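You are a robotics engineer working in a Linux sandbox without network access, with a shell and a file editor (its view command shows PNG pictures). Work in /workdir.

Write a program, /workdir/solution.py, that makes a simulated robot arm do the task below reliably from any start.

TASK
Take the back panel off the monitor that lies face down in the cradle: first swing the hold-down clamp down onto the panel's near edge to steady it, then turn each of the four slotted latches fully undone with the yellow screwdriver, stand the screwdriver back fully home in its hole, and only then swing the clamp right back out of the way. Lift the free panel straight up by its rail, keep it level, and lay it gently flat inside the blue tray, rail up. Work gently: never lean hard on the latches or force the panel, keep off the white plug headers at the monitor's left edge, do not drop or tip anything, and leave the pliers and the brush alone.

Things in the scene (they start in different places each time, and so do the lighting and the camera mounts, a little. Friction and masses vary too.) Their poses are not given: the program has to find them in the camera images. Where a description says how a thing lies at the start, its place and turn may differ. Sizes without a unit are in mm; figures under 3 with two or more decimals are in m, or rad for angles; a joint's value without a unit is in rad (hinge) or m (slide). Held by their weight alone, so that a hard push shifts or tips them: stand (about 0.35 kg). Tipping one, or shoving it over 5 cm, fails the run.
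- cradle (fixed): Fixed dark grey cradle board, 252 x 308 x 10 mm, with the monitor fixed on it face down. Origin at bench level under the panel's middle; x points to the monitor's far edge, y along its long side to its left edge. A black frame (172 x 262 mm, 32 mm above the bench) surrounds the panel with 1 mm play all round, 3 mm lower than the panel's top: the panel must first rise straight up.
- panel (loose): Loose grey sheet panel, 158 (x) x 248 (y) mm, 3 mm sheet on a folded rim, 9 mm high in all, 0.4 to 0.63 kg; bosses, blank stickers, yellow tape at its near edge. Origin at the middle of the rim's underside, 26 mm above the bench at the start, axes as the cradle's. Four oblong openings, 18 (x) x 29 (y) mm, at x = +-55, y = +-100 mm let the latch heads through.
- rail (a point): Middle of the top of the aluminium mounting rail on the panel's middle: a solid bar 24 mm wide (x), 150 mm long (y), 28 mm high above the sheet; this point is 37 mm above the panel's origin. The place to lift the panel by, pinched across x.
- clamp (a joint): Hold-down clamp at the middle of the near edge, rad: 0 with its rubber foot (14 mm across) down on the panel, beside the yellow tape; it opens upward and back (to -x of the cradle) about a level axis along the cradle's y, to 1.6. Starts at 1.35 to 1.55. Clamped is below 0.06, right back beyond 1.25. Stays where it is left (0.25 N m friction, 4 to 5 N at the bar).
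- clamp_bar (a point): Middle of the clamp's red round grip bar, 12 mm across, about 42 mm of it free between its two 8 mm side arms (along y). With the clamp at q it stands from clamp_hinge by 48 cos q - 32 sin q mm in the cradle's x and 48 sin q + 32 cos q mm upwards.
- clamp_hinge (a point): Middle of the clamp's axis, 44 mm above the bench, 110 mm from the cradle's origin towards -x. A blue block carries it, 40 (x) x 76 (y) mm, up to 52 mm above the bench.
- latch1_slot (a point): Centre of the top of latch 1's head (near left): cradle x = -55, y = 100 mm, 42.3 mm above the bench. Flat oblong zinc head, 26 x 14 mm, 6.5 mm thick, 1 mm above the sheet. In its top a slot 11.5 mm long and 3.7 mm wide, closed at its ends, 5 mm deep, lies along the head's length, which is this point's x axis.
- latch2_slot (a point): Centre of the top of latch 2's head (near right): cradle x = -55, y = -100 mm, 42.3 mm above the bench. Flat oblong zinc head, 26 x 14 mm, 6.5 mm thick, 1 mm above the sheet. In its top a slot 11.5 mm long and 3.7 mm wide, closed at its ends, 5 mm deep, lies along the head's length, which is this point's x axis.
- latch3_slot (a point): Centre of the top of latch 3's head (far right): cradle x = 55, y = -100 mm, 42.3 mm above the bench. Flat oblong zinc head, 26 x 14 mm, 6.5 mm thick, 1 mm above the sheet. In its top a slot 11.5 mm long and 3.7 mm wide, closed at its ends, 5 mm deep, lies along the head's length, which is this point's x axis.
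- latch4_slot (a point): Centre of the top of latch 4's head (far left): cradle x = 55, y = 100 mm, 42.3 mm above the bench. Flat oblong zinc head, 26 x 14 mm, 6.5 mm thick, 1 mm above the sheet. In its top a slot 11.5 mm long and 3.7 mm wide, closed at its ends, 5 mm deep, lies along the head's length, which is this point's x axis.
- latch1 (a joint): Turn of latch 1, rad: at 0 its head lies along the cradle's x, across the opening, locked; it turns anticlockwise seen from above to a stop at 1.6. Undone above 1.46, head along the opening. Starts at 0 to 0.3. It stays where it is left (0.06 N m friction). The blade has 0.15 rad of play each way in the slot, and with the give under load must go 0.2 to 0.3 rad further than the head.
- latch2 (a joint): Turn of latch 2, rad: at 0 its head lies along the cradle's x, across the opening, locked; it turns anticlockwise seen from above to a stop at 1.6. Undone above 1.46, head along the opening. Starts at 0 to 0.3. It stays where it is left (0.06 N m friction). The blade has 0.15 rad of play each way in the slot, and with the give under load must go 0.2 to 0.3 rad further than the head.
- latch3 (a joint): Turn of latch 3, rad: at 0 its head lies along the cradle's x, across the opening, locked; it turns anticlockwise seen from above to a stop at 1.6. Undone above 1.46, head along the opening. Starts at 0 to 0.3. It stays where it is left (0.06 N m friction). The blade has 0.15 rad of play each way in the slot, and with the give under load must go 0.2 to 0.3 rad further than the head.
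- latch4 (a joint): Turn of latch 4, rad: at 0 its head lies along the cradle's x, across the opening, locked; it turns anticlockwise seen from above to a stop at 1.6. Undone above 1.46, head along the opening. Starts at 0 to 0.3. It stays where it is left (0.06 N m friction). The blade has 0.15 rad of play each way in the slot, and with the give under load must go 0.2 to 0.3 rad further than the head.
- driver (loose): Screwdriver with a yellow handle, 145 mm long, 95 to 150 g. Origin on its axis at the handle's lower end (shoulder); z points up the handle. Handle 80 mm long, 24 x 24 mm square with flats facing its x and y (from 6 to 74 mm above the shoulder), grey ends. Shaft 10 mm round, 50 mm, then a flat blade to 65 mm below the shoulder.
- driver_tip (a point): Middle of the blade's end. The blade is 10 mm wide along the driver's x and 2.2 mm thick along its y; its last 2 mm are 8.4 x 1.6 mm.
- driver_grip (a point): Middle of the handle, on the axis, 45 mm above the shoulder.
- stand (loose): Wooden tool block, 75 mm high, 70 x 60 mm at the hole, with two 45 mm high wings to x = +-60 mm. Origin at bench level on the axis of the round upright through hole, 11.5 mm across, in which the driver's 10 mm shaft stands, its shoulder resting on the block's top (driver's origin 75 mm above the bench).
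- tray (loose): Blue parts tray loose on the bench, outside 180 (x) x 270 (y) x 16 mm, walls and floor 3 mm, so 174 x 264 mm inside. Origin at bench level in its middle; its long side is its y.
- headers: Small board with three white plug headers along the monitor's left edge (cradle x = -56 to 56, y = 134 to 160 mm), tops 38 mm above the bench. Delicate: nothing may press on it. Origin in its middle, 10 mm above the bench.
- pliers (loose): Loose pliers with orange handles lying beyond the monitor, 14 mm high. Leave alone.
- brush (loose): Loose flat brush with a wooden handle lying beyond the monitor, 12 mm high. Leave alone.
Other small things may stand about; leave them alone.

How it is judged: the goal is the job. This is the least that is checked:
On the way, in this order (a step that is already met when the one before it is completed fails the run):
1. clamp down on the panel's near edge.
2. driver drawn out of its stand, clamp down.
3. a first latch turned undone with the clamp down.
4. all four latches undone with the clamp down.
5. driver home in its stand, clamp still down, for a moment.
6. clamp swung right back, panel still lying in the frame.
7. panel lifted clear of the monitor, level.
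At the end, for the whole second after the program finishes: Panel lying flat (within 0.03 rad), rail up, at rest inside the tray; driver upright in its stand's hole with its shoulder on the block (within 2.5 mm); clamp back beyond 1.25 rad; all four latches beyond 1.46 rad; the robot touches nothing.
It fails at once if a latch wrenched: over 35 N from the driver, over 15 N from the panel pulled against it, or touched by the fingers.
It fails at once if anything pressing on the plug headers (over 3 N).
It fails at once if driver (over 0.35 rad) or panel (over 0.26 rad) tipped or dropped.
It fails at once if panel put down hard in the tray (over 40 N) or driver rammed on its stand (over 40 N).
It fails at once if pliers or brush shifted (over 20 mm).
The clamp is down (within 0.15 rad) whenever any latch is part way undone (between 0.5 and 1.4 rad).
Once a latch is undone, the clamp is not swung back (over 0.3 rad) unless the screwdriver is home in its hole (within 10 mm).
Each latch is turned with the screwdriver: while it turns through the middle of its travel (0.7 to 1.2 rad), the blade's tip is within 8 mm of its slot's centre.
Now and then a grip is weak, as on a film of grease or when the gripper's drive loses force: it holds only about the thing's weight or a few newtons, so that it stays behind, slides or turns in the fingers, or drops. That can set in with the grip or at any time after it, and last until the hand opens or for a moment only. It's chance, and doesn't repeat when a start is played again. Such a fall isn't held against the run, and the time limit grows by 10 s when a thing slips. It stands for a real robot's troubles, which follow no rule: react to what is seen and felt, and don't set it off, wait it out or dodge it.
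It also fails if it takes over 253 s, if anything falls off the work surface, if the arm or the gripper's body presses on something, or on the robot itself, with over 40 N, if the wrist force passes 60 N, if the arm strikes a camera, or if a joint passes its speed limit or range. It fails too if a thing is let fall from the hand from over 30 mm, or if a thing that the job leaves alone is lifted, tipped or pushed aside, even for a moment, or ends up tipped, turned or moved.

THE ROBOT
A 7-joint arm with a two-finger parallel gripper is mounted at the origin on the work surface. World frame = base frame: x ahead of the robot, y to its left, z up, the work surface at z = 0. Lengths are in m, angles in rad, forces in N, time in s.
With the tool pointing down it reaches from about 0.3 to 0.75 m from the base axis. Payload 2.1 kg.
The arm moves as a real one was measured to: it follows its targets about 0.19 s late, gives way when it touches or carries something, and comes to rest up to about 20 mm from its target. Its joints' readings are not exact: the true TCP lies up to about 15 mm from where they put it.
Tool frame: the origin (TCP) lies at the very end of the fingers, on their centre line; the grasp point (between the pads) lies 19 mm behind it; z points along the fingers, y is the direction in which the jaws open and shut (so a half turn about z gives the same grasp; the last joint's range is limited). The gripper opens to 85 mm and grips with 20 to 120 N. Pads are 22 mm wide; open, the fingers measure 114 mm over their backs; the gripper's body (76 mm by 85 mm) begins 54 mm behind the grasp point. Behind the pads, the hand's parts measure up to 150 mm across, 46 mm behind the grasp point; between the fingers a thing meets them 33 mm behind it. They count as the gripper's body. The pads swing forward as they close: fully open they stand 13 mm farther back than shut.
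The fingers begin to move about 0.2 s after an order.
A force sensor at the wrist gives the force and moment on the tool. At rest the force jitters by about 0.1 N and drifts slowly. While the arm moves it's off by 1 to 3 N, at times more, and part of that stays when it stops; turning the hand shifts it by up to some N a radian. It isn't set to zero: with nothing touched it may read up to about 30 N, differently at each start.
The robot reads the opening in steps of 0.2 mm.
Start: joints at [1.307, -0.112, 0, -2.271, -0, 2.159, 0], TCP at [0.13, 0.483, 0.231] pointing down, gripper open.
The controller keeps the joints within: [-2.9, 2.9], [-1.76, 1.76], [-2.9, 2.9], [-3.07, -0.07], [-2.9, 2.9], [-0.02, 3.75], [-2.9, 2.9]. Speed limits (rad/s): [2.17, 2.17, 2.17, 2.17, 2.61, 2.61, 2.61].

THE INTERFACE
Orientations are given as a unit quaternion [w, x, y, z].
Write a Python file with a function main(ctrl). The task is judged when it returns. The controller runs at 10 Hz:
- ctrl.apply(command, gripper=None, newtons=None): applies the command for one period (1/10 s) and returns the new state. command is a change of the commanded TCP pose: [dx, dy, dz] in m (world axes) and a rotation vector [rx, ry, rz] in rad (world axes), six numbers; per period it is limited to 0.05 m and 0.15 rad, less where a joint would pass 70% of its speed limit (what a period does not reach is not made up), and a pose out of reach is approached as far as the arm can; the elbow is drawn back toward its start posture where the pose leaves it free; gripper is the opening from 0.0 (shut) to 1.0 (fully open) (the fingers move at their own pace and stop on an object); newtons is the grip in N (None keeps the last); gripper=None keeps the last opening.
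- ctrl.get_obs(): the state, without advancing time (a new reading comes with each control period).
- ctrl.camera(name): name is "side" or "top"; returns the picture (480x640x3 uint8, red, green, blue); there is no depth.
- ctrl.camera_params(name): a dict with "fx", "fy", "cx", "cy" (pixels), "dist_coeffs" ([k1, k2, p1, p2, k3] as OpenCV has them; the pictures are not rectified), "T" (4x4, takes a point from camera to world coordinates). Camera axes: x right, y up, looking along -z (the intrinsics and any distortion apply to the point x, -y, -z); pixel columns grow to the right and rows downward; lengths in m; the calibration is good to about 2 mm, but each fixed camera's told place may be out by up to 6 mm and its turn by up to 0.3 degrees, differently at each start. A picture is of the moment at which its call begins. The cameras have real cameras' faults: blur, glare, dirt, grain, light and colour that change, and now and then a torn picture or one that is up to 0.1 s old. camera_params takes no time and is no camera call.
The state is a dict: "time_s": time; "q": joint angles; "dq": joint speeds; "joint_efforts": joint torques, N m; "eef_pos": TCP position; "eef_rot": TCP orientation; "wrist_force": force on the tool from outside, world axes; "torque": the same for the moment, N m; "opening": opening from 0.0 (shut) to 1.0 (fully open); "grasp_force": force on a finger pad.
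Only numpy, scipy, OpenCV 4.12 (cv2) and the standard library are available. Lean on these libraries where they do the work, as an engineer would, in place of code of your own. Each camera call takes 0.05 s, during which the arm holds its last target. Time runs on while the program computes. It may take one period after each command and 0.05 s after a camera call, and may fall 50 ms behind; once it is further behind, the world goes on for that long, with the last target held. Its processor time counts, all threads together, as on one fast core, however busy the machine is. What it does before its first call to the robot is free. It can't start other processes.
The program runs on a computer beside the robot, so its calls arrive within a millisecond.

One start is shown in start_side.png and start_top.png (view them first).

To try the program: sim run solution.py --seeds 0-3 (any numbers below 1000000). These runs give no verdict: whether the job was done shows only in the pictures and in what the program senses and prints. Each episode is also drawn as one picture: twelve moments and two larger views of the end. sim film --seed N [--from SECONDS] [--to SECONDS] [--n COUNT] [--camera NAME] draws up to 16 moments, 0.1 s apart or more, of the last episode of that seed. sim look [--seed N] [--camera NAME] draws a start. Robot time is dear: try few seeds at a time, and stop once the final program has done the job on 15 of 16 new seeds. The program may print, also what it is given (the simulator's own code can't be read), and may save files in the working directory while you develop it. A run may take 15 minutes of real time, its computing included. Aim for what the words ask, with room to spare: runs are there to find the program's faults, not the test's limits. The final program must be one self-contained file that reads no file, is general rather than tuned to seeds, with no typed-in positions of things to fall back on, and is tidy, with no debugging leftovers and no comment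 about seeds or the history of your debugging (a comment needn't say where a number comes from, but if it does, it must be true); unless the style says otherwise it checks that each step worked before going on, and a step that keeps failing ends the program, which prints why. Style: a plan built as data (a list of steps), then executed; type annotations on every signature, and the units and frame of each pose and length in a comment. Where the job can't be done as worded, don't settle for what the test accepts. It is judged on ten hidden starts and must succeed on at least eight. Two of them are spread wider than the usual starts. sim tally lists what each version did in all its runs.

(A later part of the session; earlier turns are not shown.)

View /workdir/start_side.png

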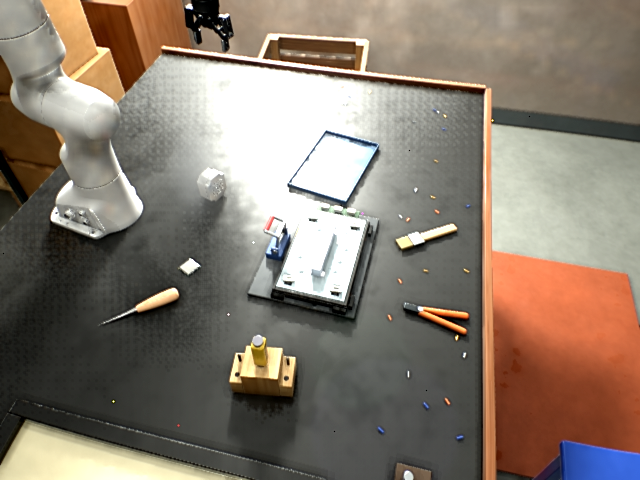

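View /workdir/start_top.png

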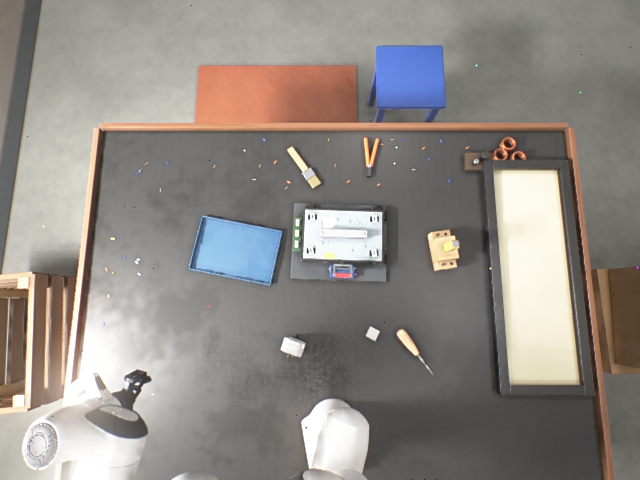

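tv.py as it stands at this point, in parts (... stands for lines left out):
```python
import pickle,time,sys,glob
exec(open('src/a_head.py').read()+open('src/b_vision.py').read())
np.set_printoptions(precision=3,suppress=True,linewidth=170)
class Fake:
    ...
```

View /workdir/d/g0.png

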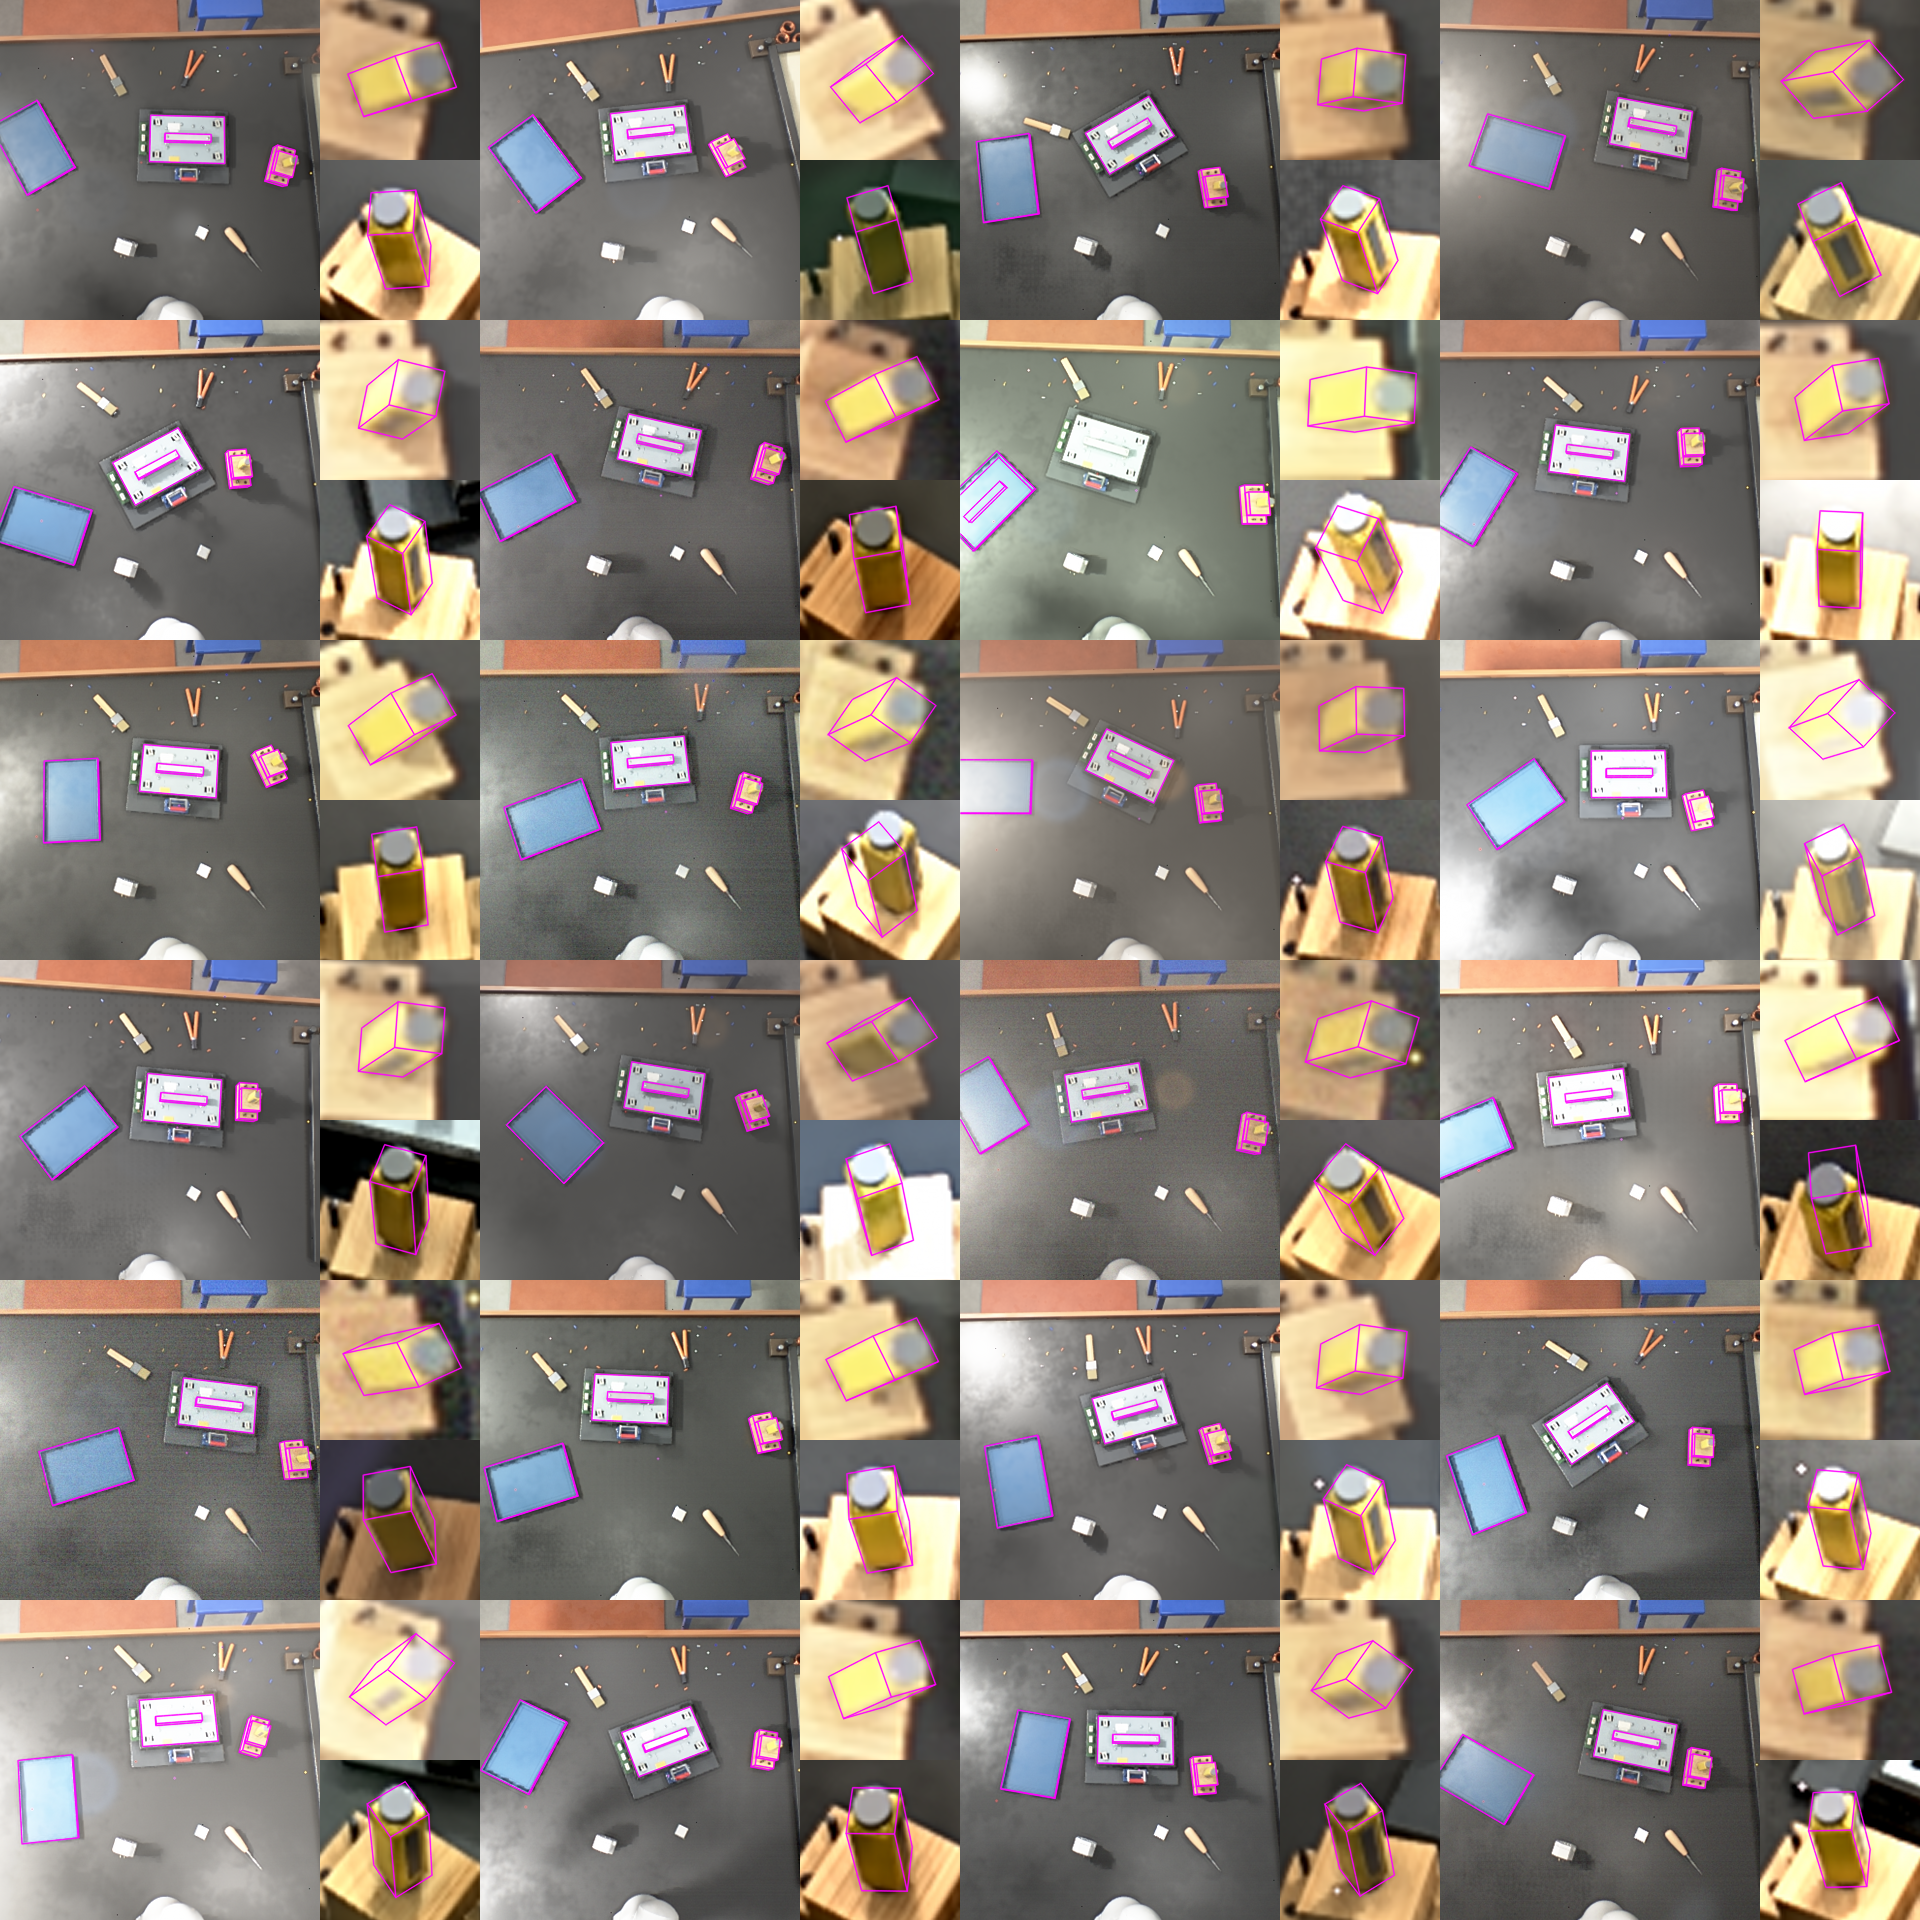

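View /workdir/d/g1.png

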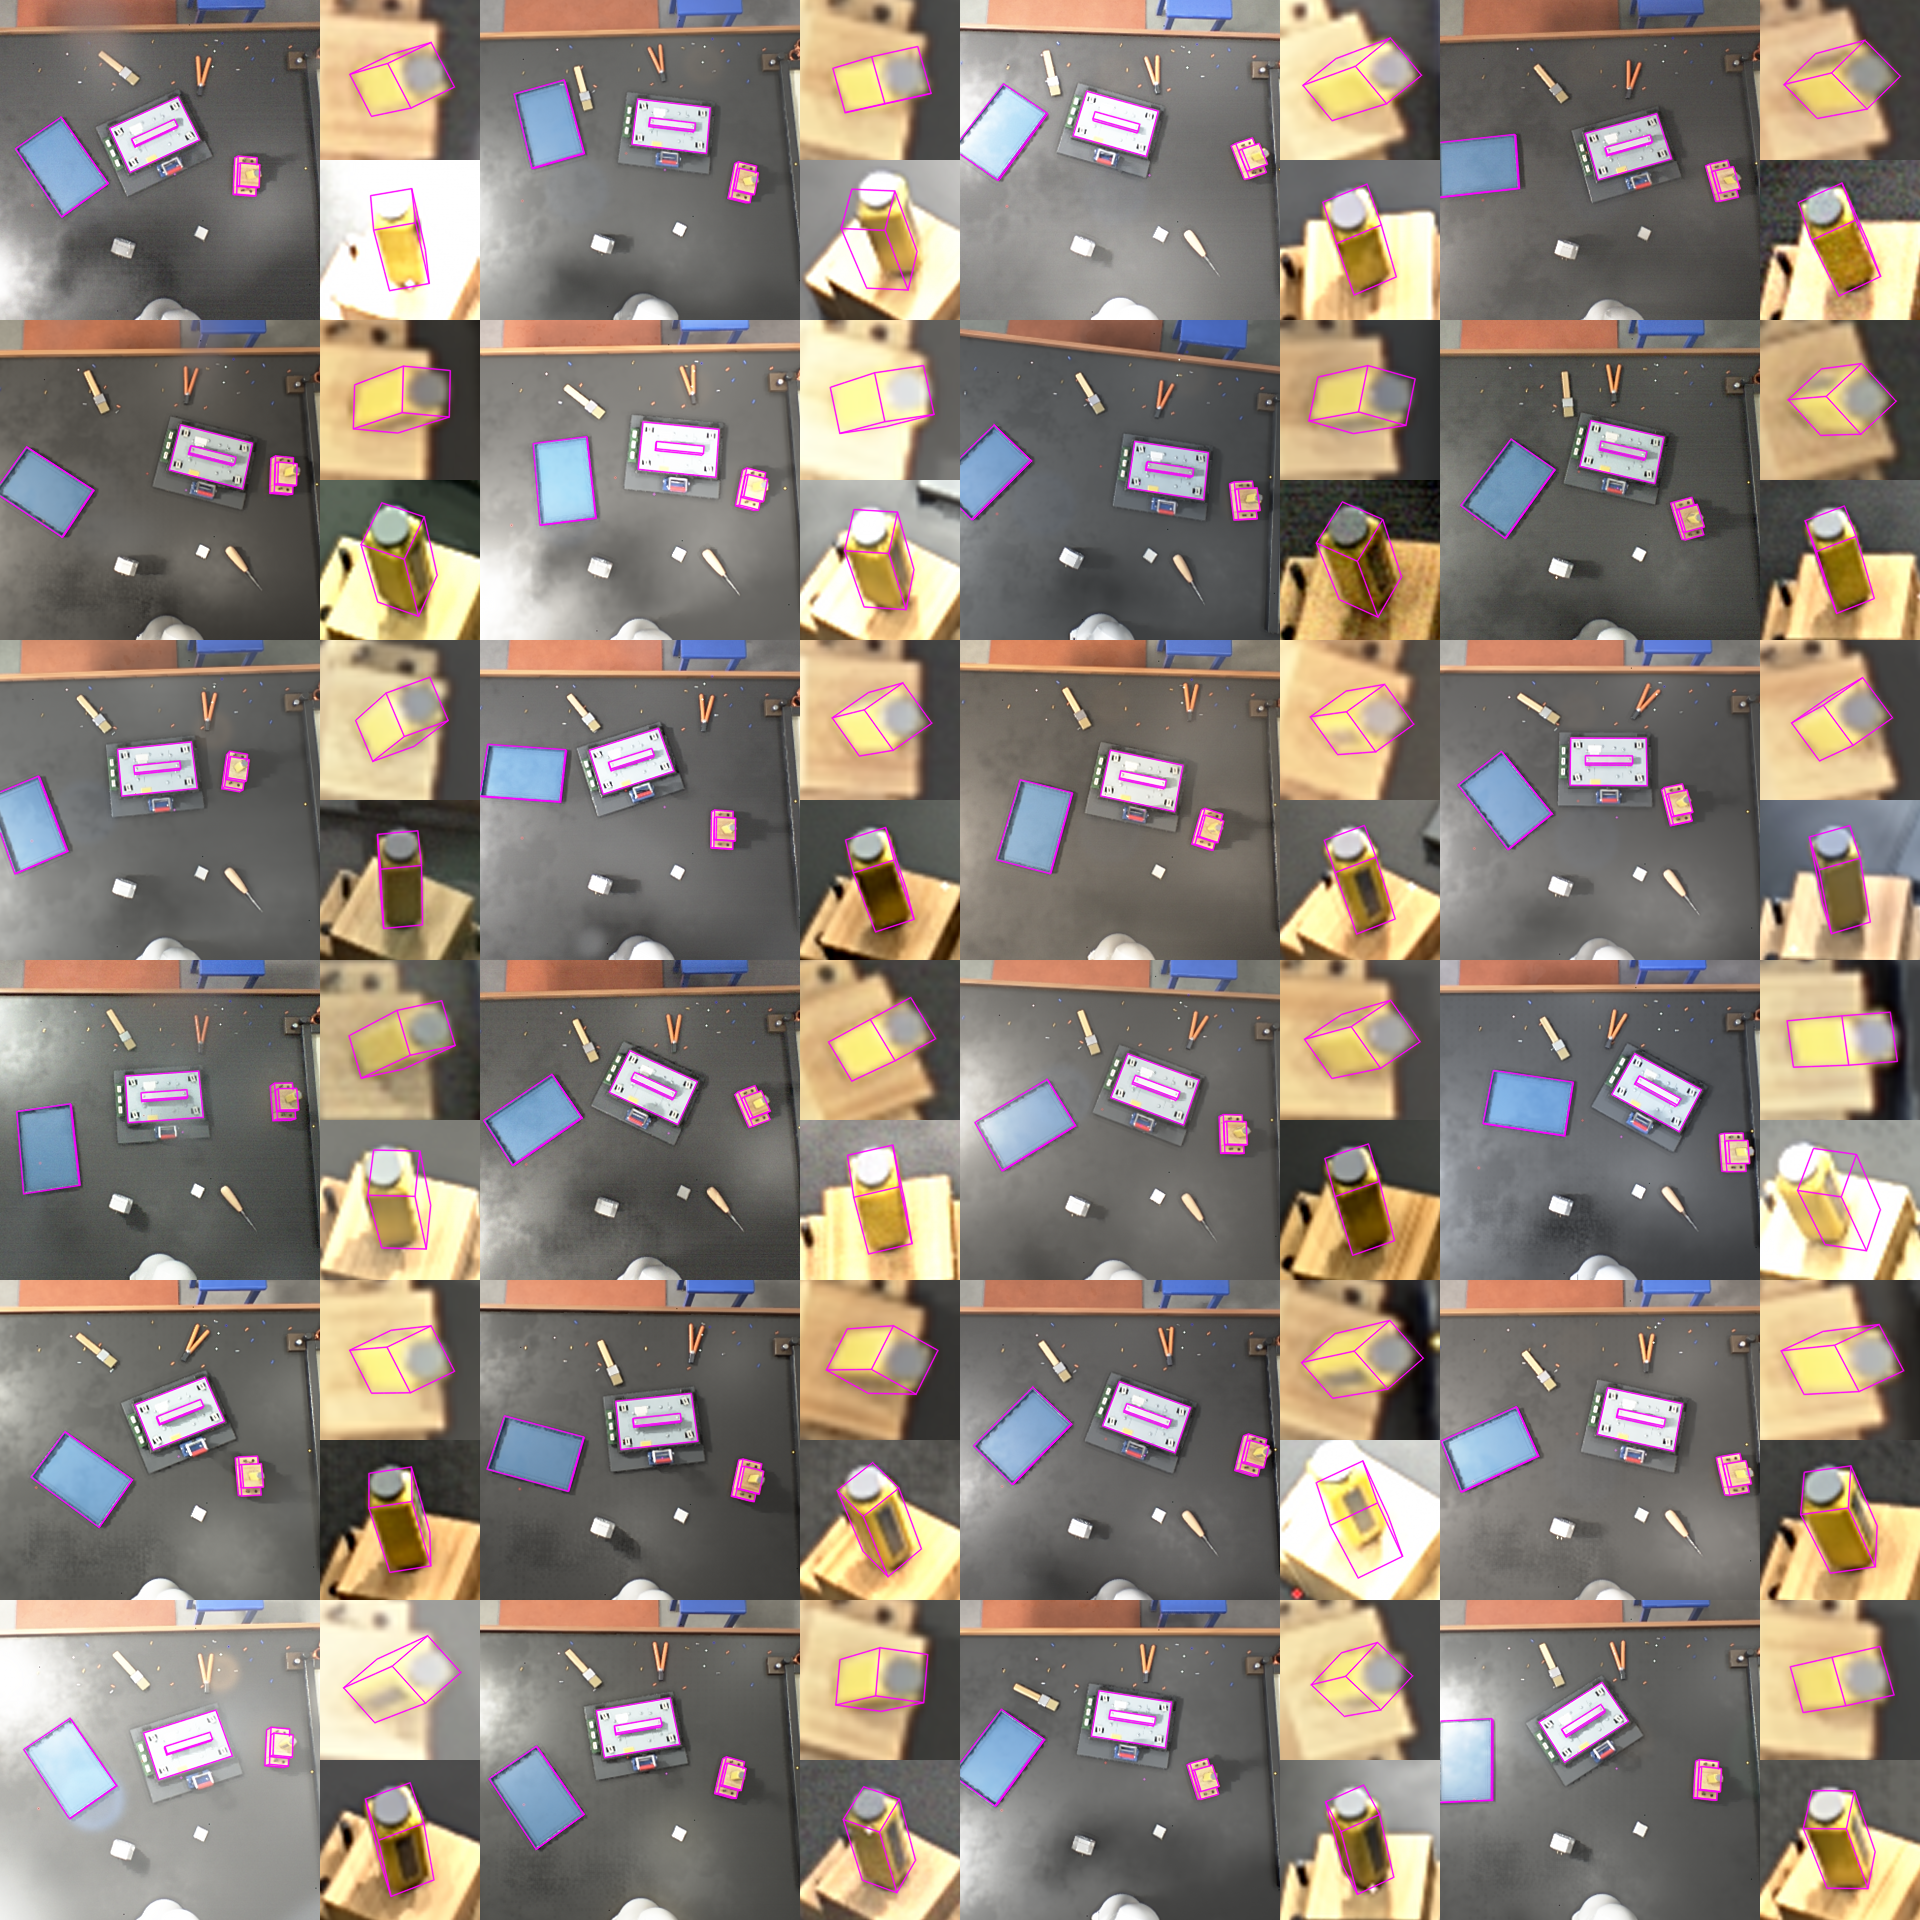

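```bash
cd /workdir; cat > ed.py <<'E'
class F:
    def __init__(s,p): s.p=p; s.s=open(p).read()
    def rep(s,a,b):
        assert a in s.s,a
        s.s=s.s.replace(a,b)
    def between(s,a,b,new):
        i=s.s.index(a); j=s.s.index(b,i); s.s=s.s[:i]+new+s.s[j:]
    def save(s): open(s.p,'w').write(s.s)
E
python3 - <<'E'
from ed import F
f=F('src/b_vision.py')
f.between('def fit_near','def rectangles','''def best_shift(view: View, things: Sequence[tuple[list[Box], Array]],
               reach: float) -> tuple[Array, float]:
    """The common shift (m, at most reach) of some (shape, place) pairs that fits best, and its score."""
    outlines = [(edges_from(view, boxes, place), place) for boxes, place in things]
    steps = np.arange(-reach, reach + 1e-6, 0.003)
    shifts = [np.array([dx, dy, 0.0]) for dx in steps for dy in steps]
    scores = [sum(edge_score(view, edges, place + shift, 3) for edges, place in outlines)
              for shift in shifts]
    return shifts[np.argmax(scores)], max(scores)


''')
f.between('def find(top','def panel_at','''def find(top: View, side: View, boxes: list[Box], guesses: list[Array]) -> Array:
    """The guess that both views bear out best, refined in the top view (camera world)."""
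    fits = []
    for guess in guesses:
        place, score = fit_edges(top, boxes, guess + best_shift(top, [(boxes, guess)], 0.012)[0])
        fits.append((score + 0.3 * best_shift(side, [(boxes, place)], 0.012)[1], place))
    if not fits:
        raise StepFailed("a thing is not to be seen within reach")
    return max(fits, key=lambda fit: fit[0])[1]


def apart(guesses: Iterable[Array], place: Array) -> list[Array]:
    """The guesses that are not on top of the monitor at place (camera world)."""
    return [guess for guess in guesses if np.linalg.norm((guess - place)[:2]) > 0.15]


''')
f.between('def find_panel','def find_loose','''def find_panel(top: View, side: View) -> Array:
    """Place (camera world, top view) of the panel lying in its frame."""
    guesses = [guess for view, count in ((top, 3), (side, 1))
               for guess in rectangles(view, BRIGHT, PANEL_HALF, SHEET_Z, count)]
    return find(top, side, PANEL, guesses)


''')
f.between('def find_tray','def handle_yaw','''def find_tray(top: View, side: View, panel: Array) -> Array:
    """Place (camera world, top view) of the tray, given the panel's."""
    guesses = (guess for view in (top, side) for guess in rectangles(view, BLUE, TRAY[0][:2], 0.008, 1))
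    return find(top, side, TRAY, apart(guesses, panel))


def find_stand(top: View, side: View, panel: Array) -> Array:
    """Place (camera world, top view) of the stand, given the panel's."""
    guesses = (guess for view, tint in ((top, WOODEN), (top, BRIGHT), (side, WOODEN))
               for guess in rectangles(view, tint, (0.06, 0.038), 0.04, 2))
    return find(top, side, STAND, apart(guesses, panel))


''')
f.between('def handle_yaw','    shifts = np.arange(-0.0015','''def handle_yaw(views: Sequence[View], stand: Sequence[Array]) -> float:
    """Turn (rad, camera world) of the handle's flats; stand is the stand's place in each view."""
    yaws = stand[0][2] + np.arange(-np.pi / 4, np.pi / 4, np.pi / 48)
''')
f.rep("np.arange(-0.0015, 0.0016, 0.001)","np.arange(-0.003, 0.0031, 0.001)")
f.save()
f=F('src/a_head.py'); f.rep("Callable,","Callable, Iterable,"); f.save()
f=F('src/c_arm.py')
f.rep('''width: float) -> None:
        """Shut the jaws on a thing width (m) across, giving way to it sideways."""''','''width: float, excess: float = 0.001) -> None:
        """Shut the jaws on a thing width to width + excess (m) across, giving way sideways."""''')
f.rep("self.gap - width < 0.001","self.gap - width < excess"); f.save()
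f=F('src/d_job.py')
f.between("        self.panel_seen = np.zeros","        self.mismatch =","""        self.panel_seen = np.zeros(3)  # place in the top view, camera world
        self.stand_seen = np.zeros(3)  # likewise
        self.tray_seen = np.zeros(3)  # likewise
""")
f.rep("self.panel_seen[0, :2]","self.panel_seen[:2]")
f.rep('"side", 3), self.panel_seen[1])','"side", 3), self.panel_seen + self.mismatch)')
f.between("    def locate_driver","    def feel_rail(",'''    def locate_driver(self, top: View, side: View) -> None:
        """Find the stand and the flats of the driver in it, and tie the side view to the top."""
        self.stand_seen = find_stand(top, side, self.panel_seen)
        things = [(PANEL, self.panel_seen), (STAND, self.stand_seen), (TRAY, self.tray_seen)]
        shift = best_shift(side, things, 0.021)[0]
        stand = fit_edges(side, STAND, self.stand_seen + shift)[0]
        self.mismatch = (stand - self.stand_seen) * [1, 1, 0]
        self.handle_yaw = handle_yaw((top, side), (self.stand_seen, stand))
        self.hole = None

    def look(self) -> None:
        """Find the panel, the tray, the stand and the driver's flats."""
        top, side = View(self.ctrl, "top"), View(self.ctrl, "side")
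        self.panel_seen = find_panel(top, side)
        if clamp_angle(top, self.panel_seen) < 1.1:
            raise StepFailed("the open clamp is not beside what was taken for the panel")
        self.tray_seen = find_tray(top, side, self.panel_seen)
        self.locate_driver(top, side)
        self.cradle = self.panel_seen + 0.3 * self.mismatch
        dbg(self, self.panel_seen, self.stand_seen, self.tray_seen, self.handle_yaw)  #DBG

''')
f.rep("placed(self.stand_seen[1], STAND","placed(self.stand_seen + self.mismatch, STAND")
for n in('panel','stand','tray'): f.s=f.s.replace(f"self.{n}_seen[0]",f"self.{n}_seen")
f.rep('''        arm.let_go(0.02)
        arm.rise(self.bench_z + 0.15)
        if self.clamp_seen() < 1.32:
            raise StepFailed("the clamp is not right back")
''','''        bar = self.local(arm.position) - HINGE + 0.012 * Z
        if np.arctan2(bar[2], bar[0]) - np.arctan2(0.032, 0.048) < 1.38:
            raise StepFailed("the clamp is not right back")
        arm.let_go(0.02)
        arm.rise(self.bench_z + 0.12)
        self.clamp_seen()  #DBG
''')
f.between("        if self.attempt and 0.025 <","        if self.hole is None","""        if self.attempt and not 0.018 < arm.gap < 0.036:  # the jaws met something else, or nothing
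            self.locate_driver(*self.stand_back())
""")
f.rep("        arm.grip(100.0, 0.024)\n","        self.grip_flats()\n")
f.rep("    def draw_driver",'''    def grip_flats(self) -> None:
        """Grip the standing handle, turning the hand until the pads lie square on its flats."""
        arm = self.arm
        way, last = 1.0, np.inf
        for _ in range(4):
            arm.grip(100.0, HANDLE_WIDTH, 0.011)
            across = (arm.gap + PAD_SQUEEZE) / (np.sqrt(2) * HANDLE_WIDTH)
            askew = np.arcsin(min(across, 1.0)) - np.pi / 4  # rad, one way or the other
            dbg(self, 'askew', askew)  #DBG
            if askew < 0.03:
                return
            way, last = -way if askew > last else way, askew
            self.handle_yaw += way * askew
            arm.let_go(0.045)
            arm.move(arm.goal, yaw=self.handle_yaw)
            arm.hold(0.2)
        raise StepFailed("the pads do not come square on the handle")

    def draw_driver''')
f.rep("HANDLE_HOLD = ","HANDLE_WIDTH = 0.024  # m\nPAD_SQUEEZE = 0.0012  # by how much the gap reads short in a firm grip, m\nHANDLE_HOLD = ")
f.save()
E
sh mk.sh; cat > tv2.py <<'E'
from tv import Fake,crop
import time
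exec(open('solution.py').read())
from multiprocessing import Pool
np.set_printoptions(precision=3,suppress=True)
def one(k):
    f=Fake(k);t=time.process_time();j=Job.__new__(Job);j.ctrl=f;j.look();t=time.process_time()-t
    top,side=View(f,'top'),View(f,'side');P,S,Tr,mm,h=j.panel_seen,j.stand_seen,j.tray_seen,j.mismatch,j.handle_yaw
    txt=f"{k} {P} {Tr} {S} {(mm*1e3).round()} h{h-S[2]:.2f} c{clamp_angle(top,P):.2f},{clamp_angle(side,P+mm):.2f} {t:.1f}s"
    return txt,np.vstack([crop(v,[(HANDLE,np.r_[s[:2],h])],[*s[:2],.115],w,160) for v,s,w in ((top,S,28),(side,S+mm,48))])
if __name__=='__main__':
    cv2.setNumThreads(0); R=Pool(4).map(one,range(60)); print('\n'.join(r[0] for r in R))
    cv2.imwrite('d/g0.png',np.vstack([np.hstack([r[1] for r in R[i:i+12]]) for i in range(0,60,12)])[...,::-1])
E
OMP_NUM_THREADS=1 OPENBLAS_NUM_THREADS=1 python3 tv2.py
```

View /workdir/d/g0.png

```text
0 [ 0.631 -0.055  0.163] [0.484 0.302 0.449] [ 0.611 -0.274  0.223] [-7. -0.  0.] h0.13 c1.56,1.52 2.9s
1 [0.619 0.047 0.066] [ 0.572  0.412 -0.828] [ 0.562 -0.345  0.176] [  6. -13.   0.] h-0.26 c1.42,1.48 2.5s
2 [ 0.576 -0.035 -0.253] [ 0.406  0.398 -0.12 ] [ 0.476 -0.302  0.046] [0. 3. 0.] h0.20 c1.52,1.50 2.5s
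3 [ 0.579 -0.113  0.078] [ 0.529  0.381 -0.61 ] [ 0.496 -0.332 -0.077] [1. 5. 0.] h0.39 c1.52,1.46 2.6s
4 [ 0.61  -0.069 -0.564] [0.434 0.286 0.693] [ 0.466 -0.348  0.275] [ 4. -3.  0.] h0.52 c1.54,1.66 3.0s
5 [ 0.583 -0.11  -0.616] [ 0.502  0.434 -0.416] [ 0.43  -0.325  0.098] [ 1. -1.  0.] h0.59 c1.54,1.44 2.4s
6 [ 0.59  -0.158  0.156] [ 0.615  0.207 -0.943] [ 0.568 -0.409 -0.307] [ 2.  7. -0.] h0.59 c1.56,1.46 2.7s
7 [ 0.551 -0.065  0.449] [0.441 0.354 1.193] [ 0.582 -0.329  0.185] [-3.  3. -0.] h0.39 c1.50,1.54 2.6s
8 [0.563 0.047 0.321] [ 0.548  0.376 -1.606] [ 0.537 -0.415 -0.169] [-2. -2. -0.] h0.65 c1.44,1.50 3.0s
9 [ 0.643 -0.011  0.011] [0.456 0.393 0.353] [ 0.568 -0.329 -0.013] [-9. -0.  0.] h0.52 c1.46,1.60 2.5s
10 [ 0.588 -0.076 -0.446] [ 0.619  0.367 -1.382] [ 0.429 -0.418  0.217] [-1.  7.  0.] h0.52 c1.48,1.60 2.6s
11 [ 0.576 -0.114 -0.454] [ 0.407  0.264 -0.875] [ 0.376 -0.267 -0.093] [6. 1. 0.] h-0.65 c1.52,1.52 2.8s
12 [ 0.565 -0.09  -0.054] [ 0.557  0.433 -1.06 ] [ 0.468 -0.395 -0.322] [10. -4. -0.] h0.59 c1.52,1.50 2.9s
13 [ 0.581 -0.044 -0.027] [ 0.54   0.347 -1.041] [ 0.474 -0.281  0.307] [-9. -5.  0.] h0.20 c1.44,1.44 2.4s
14 [ 0.581 -0.033  0.504] [ 0.455  0.38  -1.445] [ 0.398 -0.293  0.095] [ 5. -1.  0.] h0.00 c1.44,1.50 3.1s
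15 [ 0.609 -0.162 -0.161] [ 0.521  0.271 -0.244] [ 0.418 -0.402 -0.147] [ 1. -5. -0.] h-0.72 c1.52,1.54 2.5s
16 [0.544 0.01  0.47 ] [ 0.364  0.385 -0.319] [ 0.528 -0.257  0.052] [ 0. 13. -0.] h-0.33 c1.50,1.50 2.8s
17 [ 0.615 -0.061 -0.224] [0.44  0.375 0.505] [ 0.557 -0.414 -0.311] [-0. -9. -0.] h0.72 c1.46,1.42 3.1s
18 [ 0.6    0.051 -0.266] [0.421 0.434 0.845] [ 0.433 -0.423  0.033] [ -7. -13.   0.] h-0.20 c1.42,-0.10 3.3s
19 [ 0.587  0.036 -0.131] [0.451 0.424 1.061] [ 0.607 -0.296  0.027] [16. -4. -0.] h0.07 c1.50,1.44 2.6s
20 [ 0.591 -0.065 -0.127] [ 0.513  0.293 -1.557] [ 0.596 -0.363  0.336] [-8.  8.  0.] h0.13 c1.40,1.42 3.1s
21 [ 0.624 -0.033  0.083] [0.443 0.292 0.358] [ 0.517 -0.35  -0.324] [-0.  6. -0.] h0.26 c1.42,1.58 2.8s
22 [ 0.612 -0.033 -0.482] [ 0.557  0.432 -0.027] [ 0.48  -0.285  0.072] [3. 5. 0.] h-0.13 c1.44,1.38 3.7s
23 [ 0.584 -0.094 -0.006] [0.492 0.283 0.613] [ 0.46  -0.319  0.198] [-3.  2.  0.] h0.13 c1.56,1.46 3.0s
24 [ 0.569 -0.068 -0.019] [0.439 0.301 0.757] [ 0.579 -0.282  0.006] [-7. -4. -0.] h-0.07 c1.48,1.48 2.6s
25 [ 0.596 -0.08  -0.158] [ 0.452  0.282 -0.759] [ 0.533 -0.369  0.284] [-2.  1.  0.] h0.20 c1.42,1.58 2.6s
26 [0.589 0.047 0.147] [ 0.561  0.448 -1.027] [ 0.447 -0.416 -0.239] [ 4. -6. -0.] h-0.13 c1.46,1.42 2.9s
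27 [0.575 0.038 0.109] [0.445 0.447 0.39 ] [ 0.547 -0.412 -0.01 ] [-7. -5. -0.] h0.07 c1.34,1.44 2.8s
28 [ 0.611 -0.192 -0.134] [0.418 0.243 0.288] [ 0.429 -0.433  0.067] [6. 6. 0.] h0.33 c1.46,1.44 2.7s
29 [ 0.636  0.034 -0.04 ] [0.359 0.36  0.314] [ 0.525 -0.404  0.205] [ 3.  2. -0.] h0.20 c1.44,1.50 3.8s
30 [ 0.594 -0.047  0.258] [ 0.371  0.342 -1.379] [ 0.479 -0.31   0.225] [ 6. -8.  0.] h-0.39 c1.34,1.40 3.5s
31 [0.554 0.035 0.581] [ 0.362  0.377 -1.203] [ 0.47  -0.325 -0.097] [-4. -0.  0.] h0.33 c1.54,1.60 2.9s
32 [ 0.627 -0.063  0.042] [ 0.385  0.373 -1.495] [ 0.566 -0.312 -0.327] [ 8. -1. -0.] h-0.72 c1.52,1.48 2.7s
33 [ 0.559 -0.081  0.364] [0.549 0.391 1.117] [ 0.53  -0.414 -0.189] [-1.  7.  0.] h0.46 c1.36,1.38 2.5s
34 [ 0.563 -0.049 -0.029] [0.526 0.283 1.391] [ 0.444 -0.268  0.058] [1. 6. 0.] h-0.72 c1.52,1.56 2.4s
35 [ 0.56  -0.115 -0.223] [ 0.445  0.382 -0.528] [ 0.467 -0.311 -0.203] [ 9.  0. -0.] h0.46 c1.50,1.46 2.7s
36 [0.582 0.019 0.42 ] [ 0.487  0.323 -0.961] [ 0.441 -0.269 -0.1  ] [-2. -8. -0.] h0.59 c1.46,0.76 2.6s
37 [ 0.61  -0.107 -0.145] [ 0.634  0.313 -1.305] [ 0.417 -0.332 -0.265] [-2. -6. -0.] h0.52 c1.36,1.30 2.6s
38 [ 0.618  0.018 -0.252] [0.587 0.399 0.998] [ 0.513 -0.423  0.347] [ 0. 15. -0.] h0.33 c1.54,1.42 2.4s
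39 [ 0.539 -0.091  0.24 ] [0.497 0.412 0.074] [ 0.415 -0.39   0.177] [10.  6.  0.] h0.52 c1.48,1.50 2.5s
40 [ 0.573 -0.169 -0.275] [ 0.471  0.385 -0.586] [ 0.506 -0.403 -0.112] [7. 7. 0.] h0.00 c1.36,1.38 2.5s
41 [ 0.597 -0.124 -0.111] [ 0.501  0.251 -1.449] [ 0.467 -0.349 -0.249] [ 3. -0. -0.] h0.39 c1.44,1.38 2.4s
42 [ 0.55  -0.153 -0.03 ] [0.472 0.461 0.944] [ 0.482 -0.406  0.174] [-4. -6.  0.] h-0.33 c1.56,1.52 2.3s
43 [ 0.59  -0.071 -0.239] [0.478 0.303 0.954] [ 0.373 -0.273  0.249] [ 6. -4.  0.] h0.46 c1.50,1.50 2.6s
44 [0.602 0.01  0.079] [ 0.431  0.443 -1.189] [ 0.588 -0.249 -0.196] [-1. -5. -0.] h0.52 c1.56,1.52 2.4s
45 [0.63  0.032 0.326] [ 0.591  0.399 -0.064] [ 0.403 -0.266 -0.059] [-0. -8. -0.] h0.65 c1.32,1.36 2.6s
46 [ 0.565 -0.069 -0.181] [0.407 0.28  1.352] [ 0.411 -0.285 -0.288] [-3.  1. -0.] h-0.65 c1.34,1.32 3.0s
47 [ 0.623 -0.025  0.004] [ 0.499  0.313 -0.869] [ 0.485 -0.243  0.219] [-0. -5. -0.] h0.33 c1.44,1.42 2.8s
48 [ 0.576 -0.011  0.074] [ 0.406  0.373 -1.42 ] [ 0.561 -0.41   0.02 ] [-5. -8. -0.] h0.33 c1.50,1.44 2.5s
49 [ 0.606 -0.045 -0.468] [0.512 0.357 0.595] [ 0.535 -0.37   0.335] [1. 5. 0.] h0.13 c1.42,1.32 2.6s
50 [ 0.605 -0.107 -0.313] [0.471 0.308 0.612] [ 0.472 -0.356  0.031] [ 4.  7. -0.] h0.59 c1.54,1.54 2.7s
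51 [ 0.588 -0.184 -0.522] [ 0.559  0.238 -0.155] [ 0.391 -0.423  0.003] [1. 0. 0.] h0.13 c1.40,1.32 2.5s
52 [ 0.584 -0.062  0.368] [ 0.379  0.255 -0.624] [ 0.381 -0.275  0.034] [ 1. -1.  0.] h0.39 c1.54,1.60 2.8s
53 [ 0.56  -0.05   0.123] [ 0.452  0.338 -0.245] [ 0.376 -0.338 -0.238] [ 3. 13. -0.] h-0.26 c1.36,1.46 2.5s
54 [ 0.574 -0.084 -0.351] [0.515 0.32  0.821] [ 0.452 -0.42  -0.294] [-1. -2. -0.] h-0.46 c1.44,1.36 2.7s
55 [ 0.565 -0.127 -0.221] [0.472 0.363 0.439] [ 0.39  -0.414  0.16 ] [ 4. -1.  0.] h0.26 c1.54,1.48 2.3s
56 [ 0.545 -0.088  0.281] [ 0.484  0.294 -0.987] [ 0.528 -0.38  -0.125] [ 6. -5.  0.] h0.72 c1.54,1.56 2.4s
57 [0.605 0.01  0.184] [ 0.381  0.334 -0.941] [ 0.442 -0.288 -0.268] [ 3.  3. -0.] h0.13 c1.50,1.52 2.4s
58 [ 0.636 -0.037 -0.159] [0.512 0.408 0.963] [ 0.435 -0.27   0.267] [-2. -2.  0.] h0.59 c1.40,1.36 2.5s
59 [0.624 0.054 0.565] [ 0.505  0.449 -1.537] [ 0.431 -0.335 -0.119] [-15.   5.   0.] h0.33 c1.44,1.46 2.4s
```

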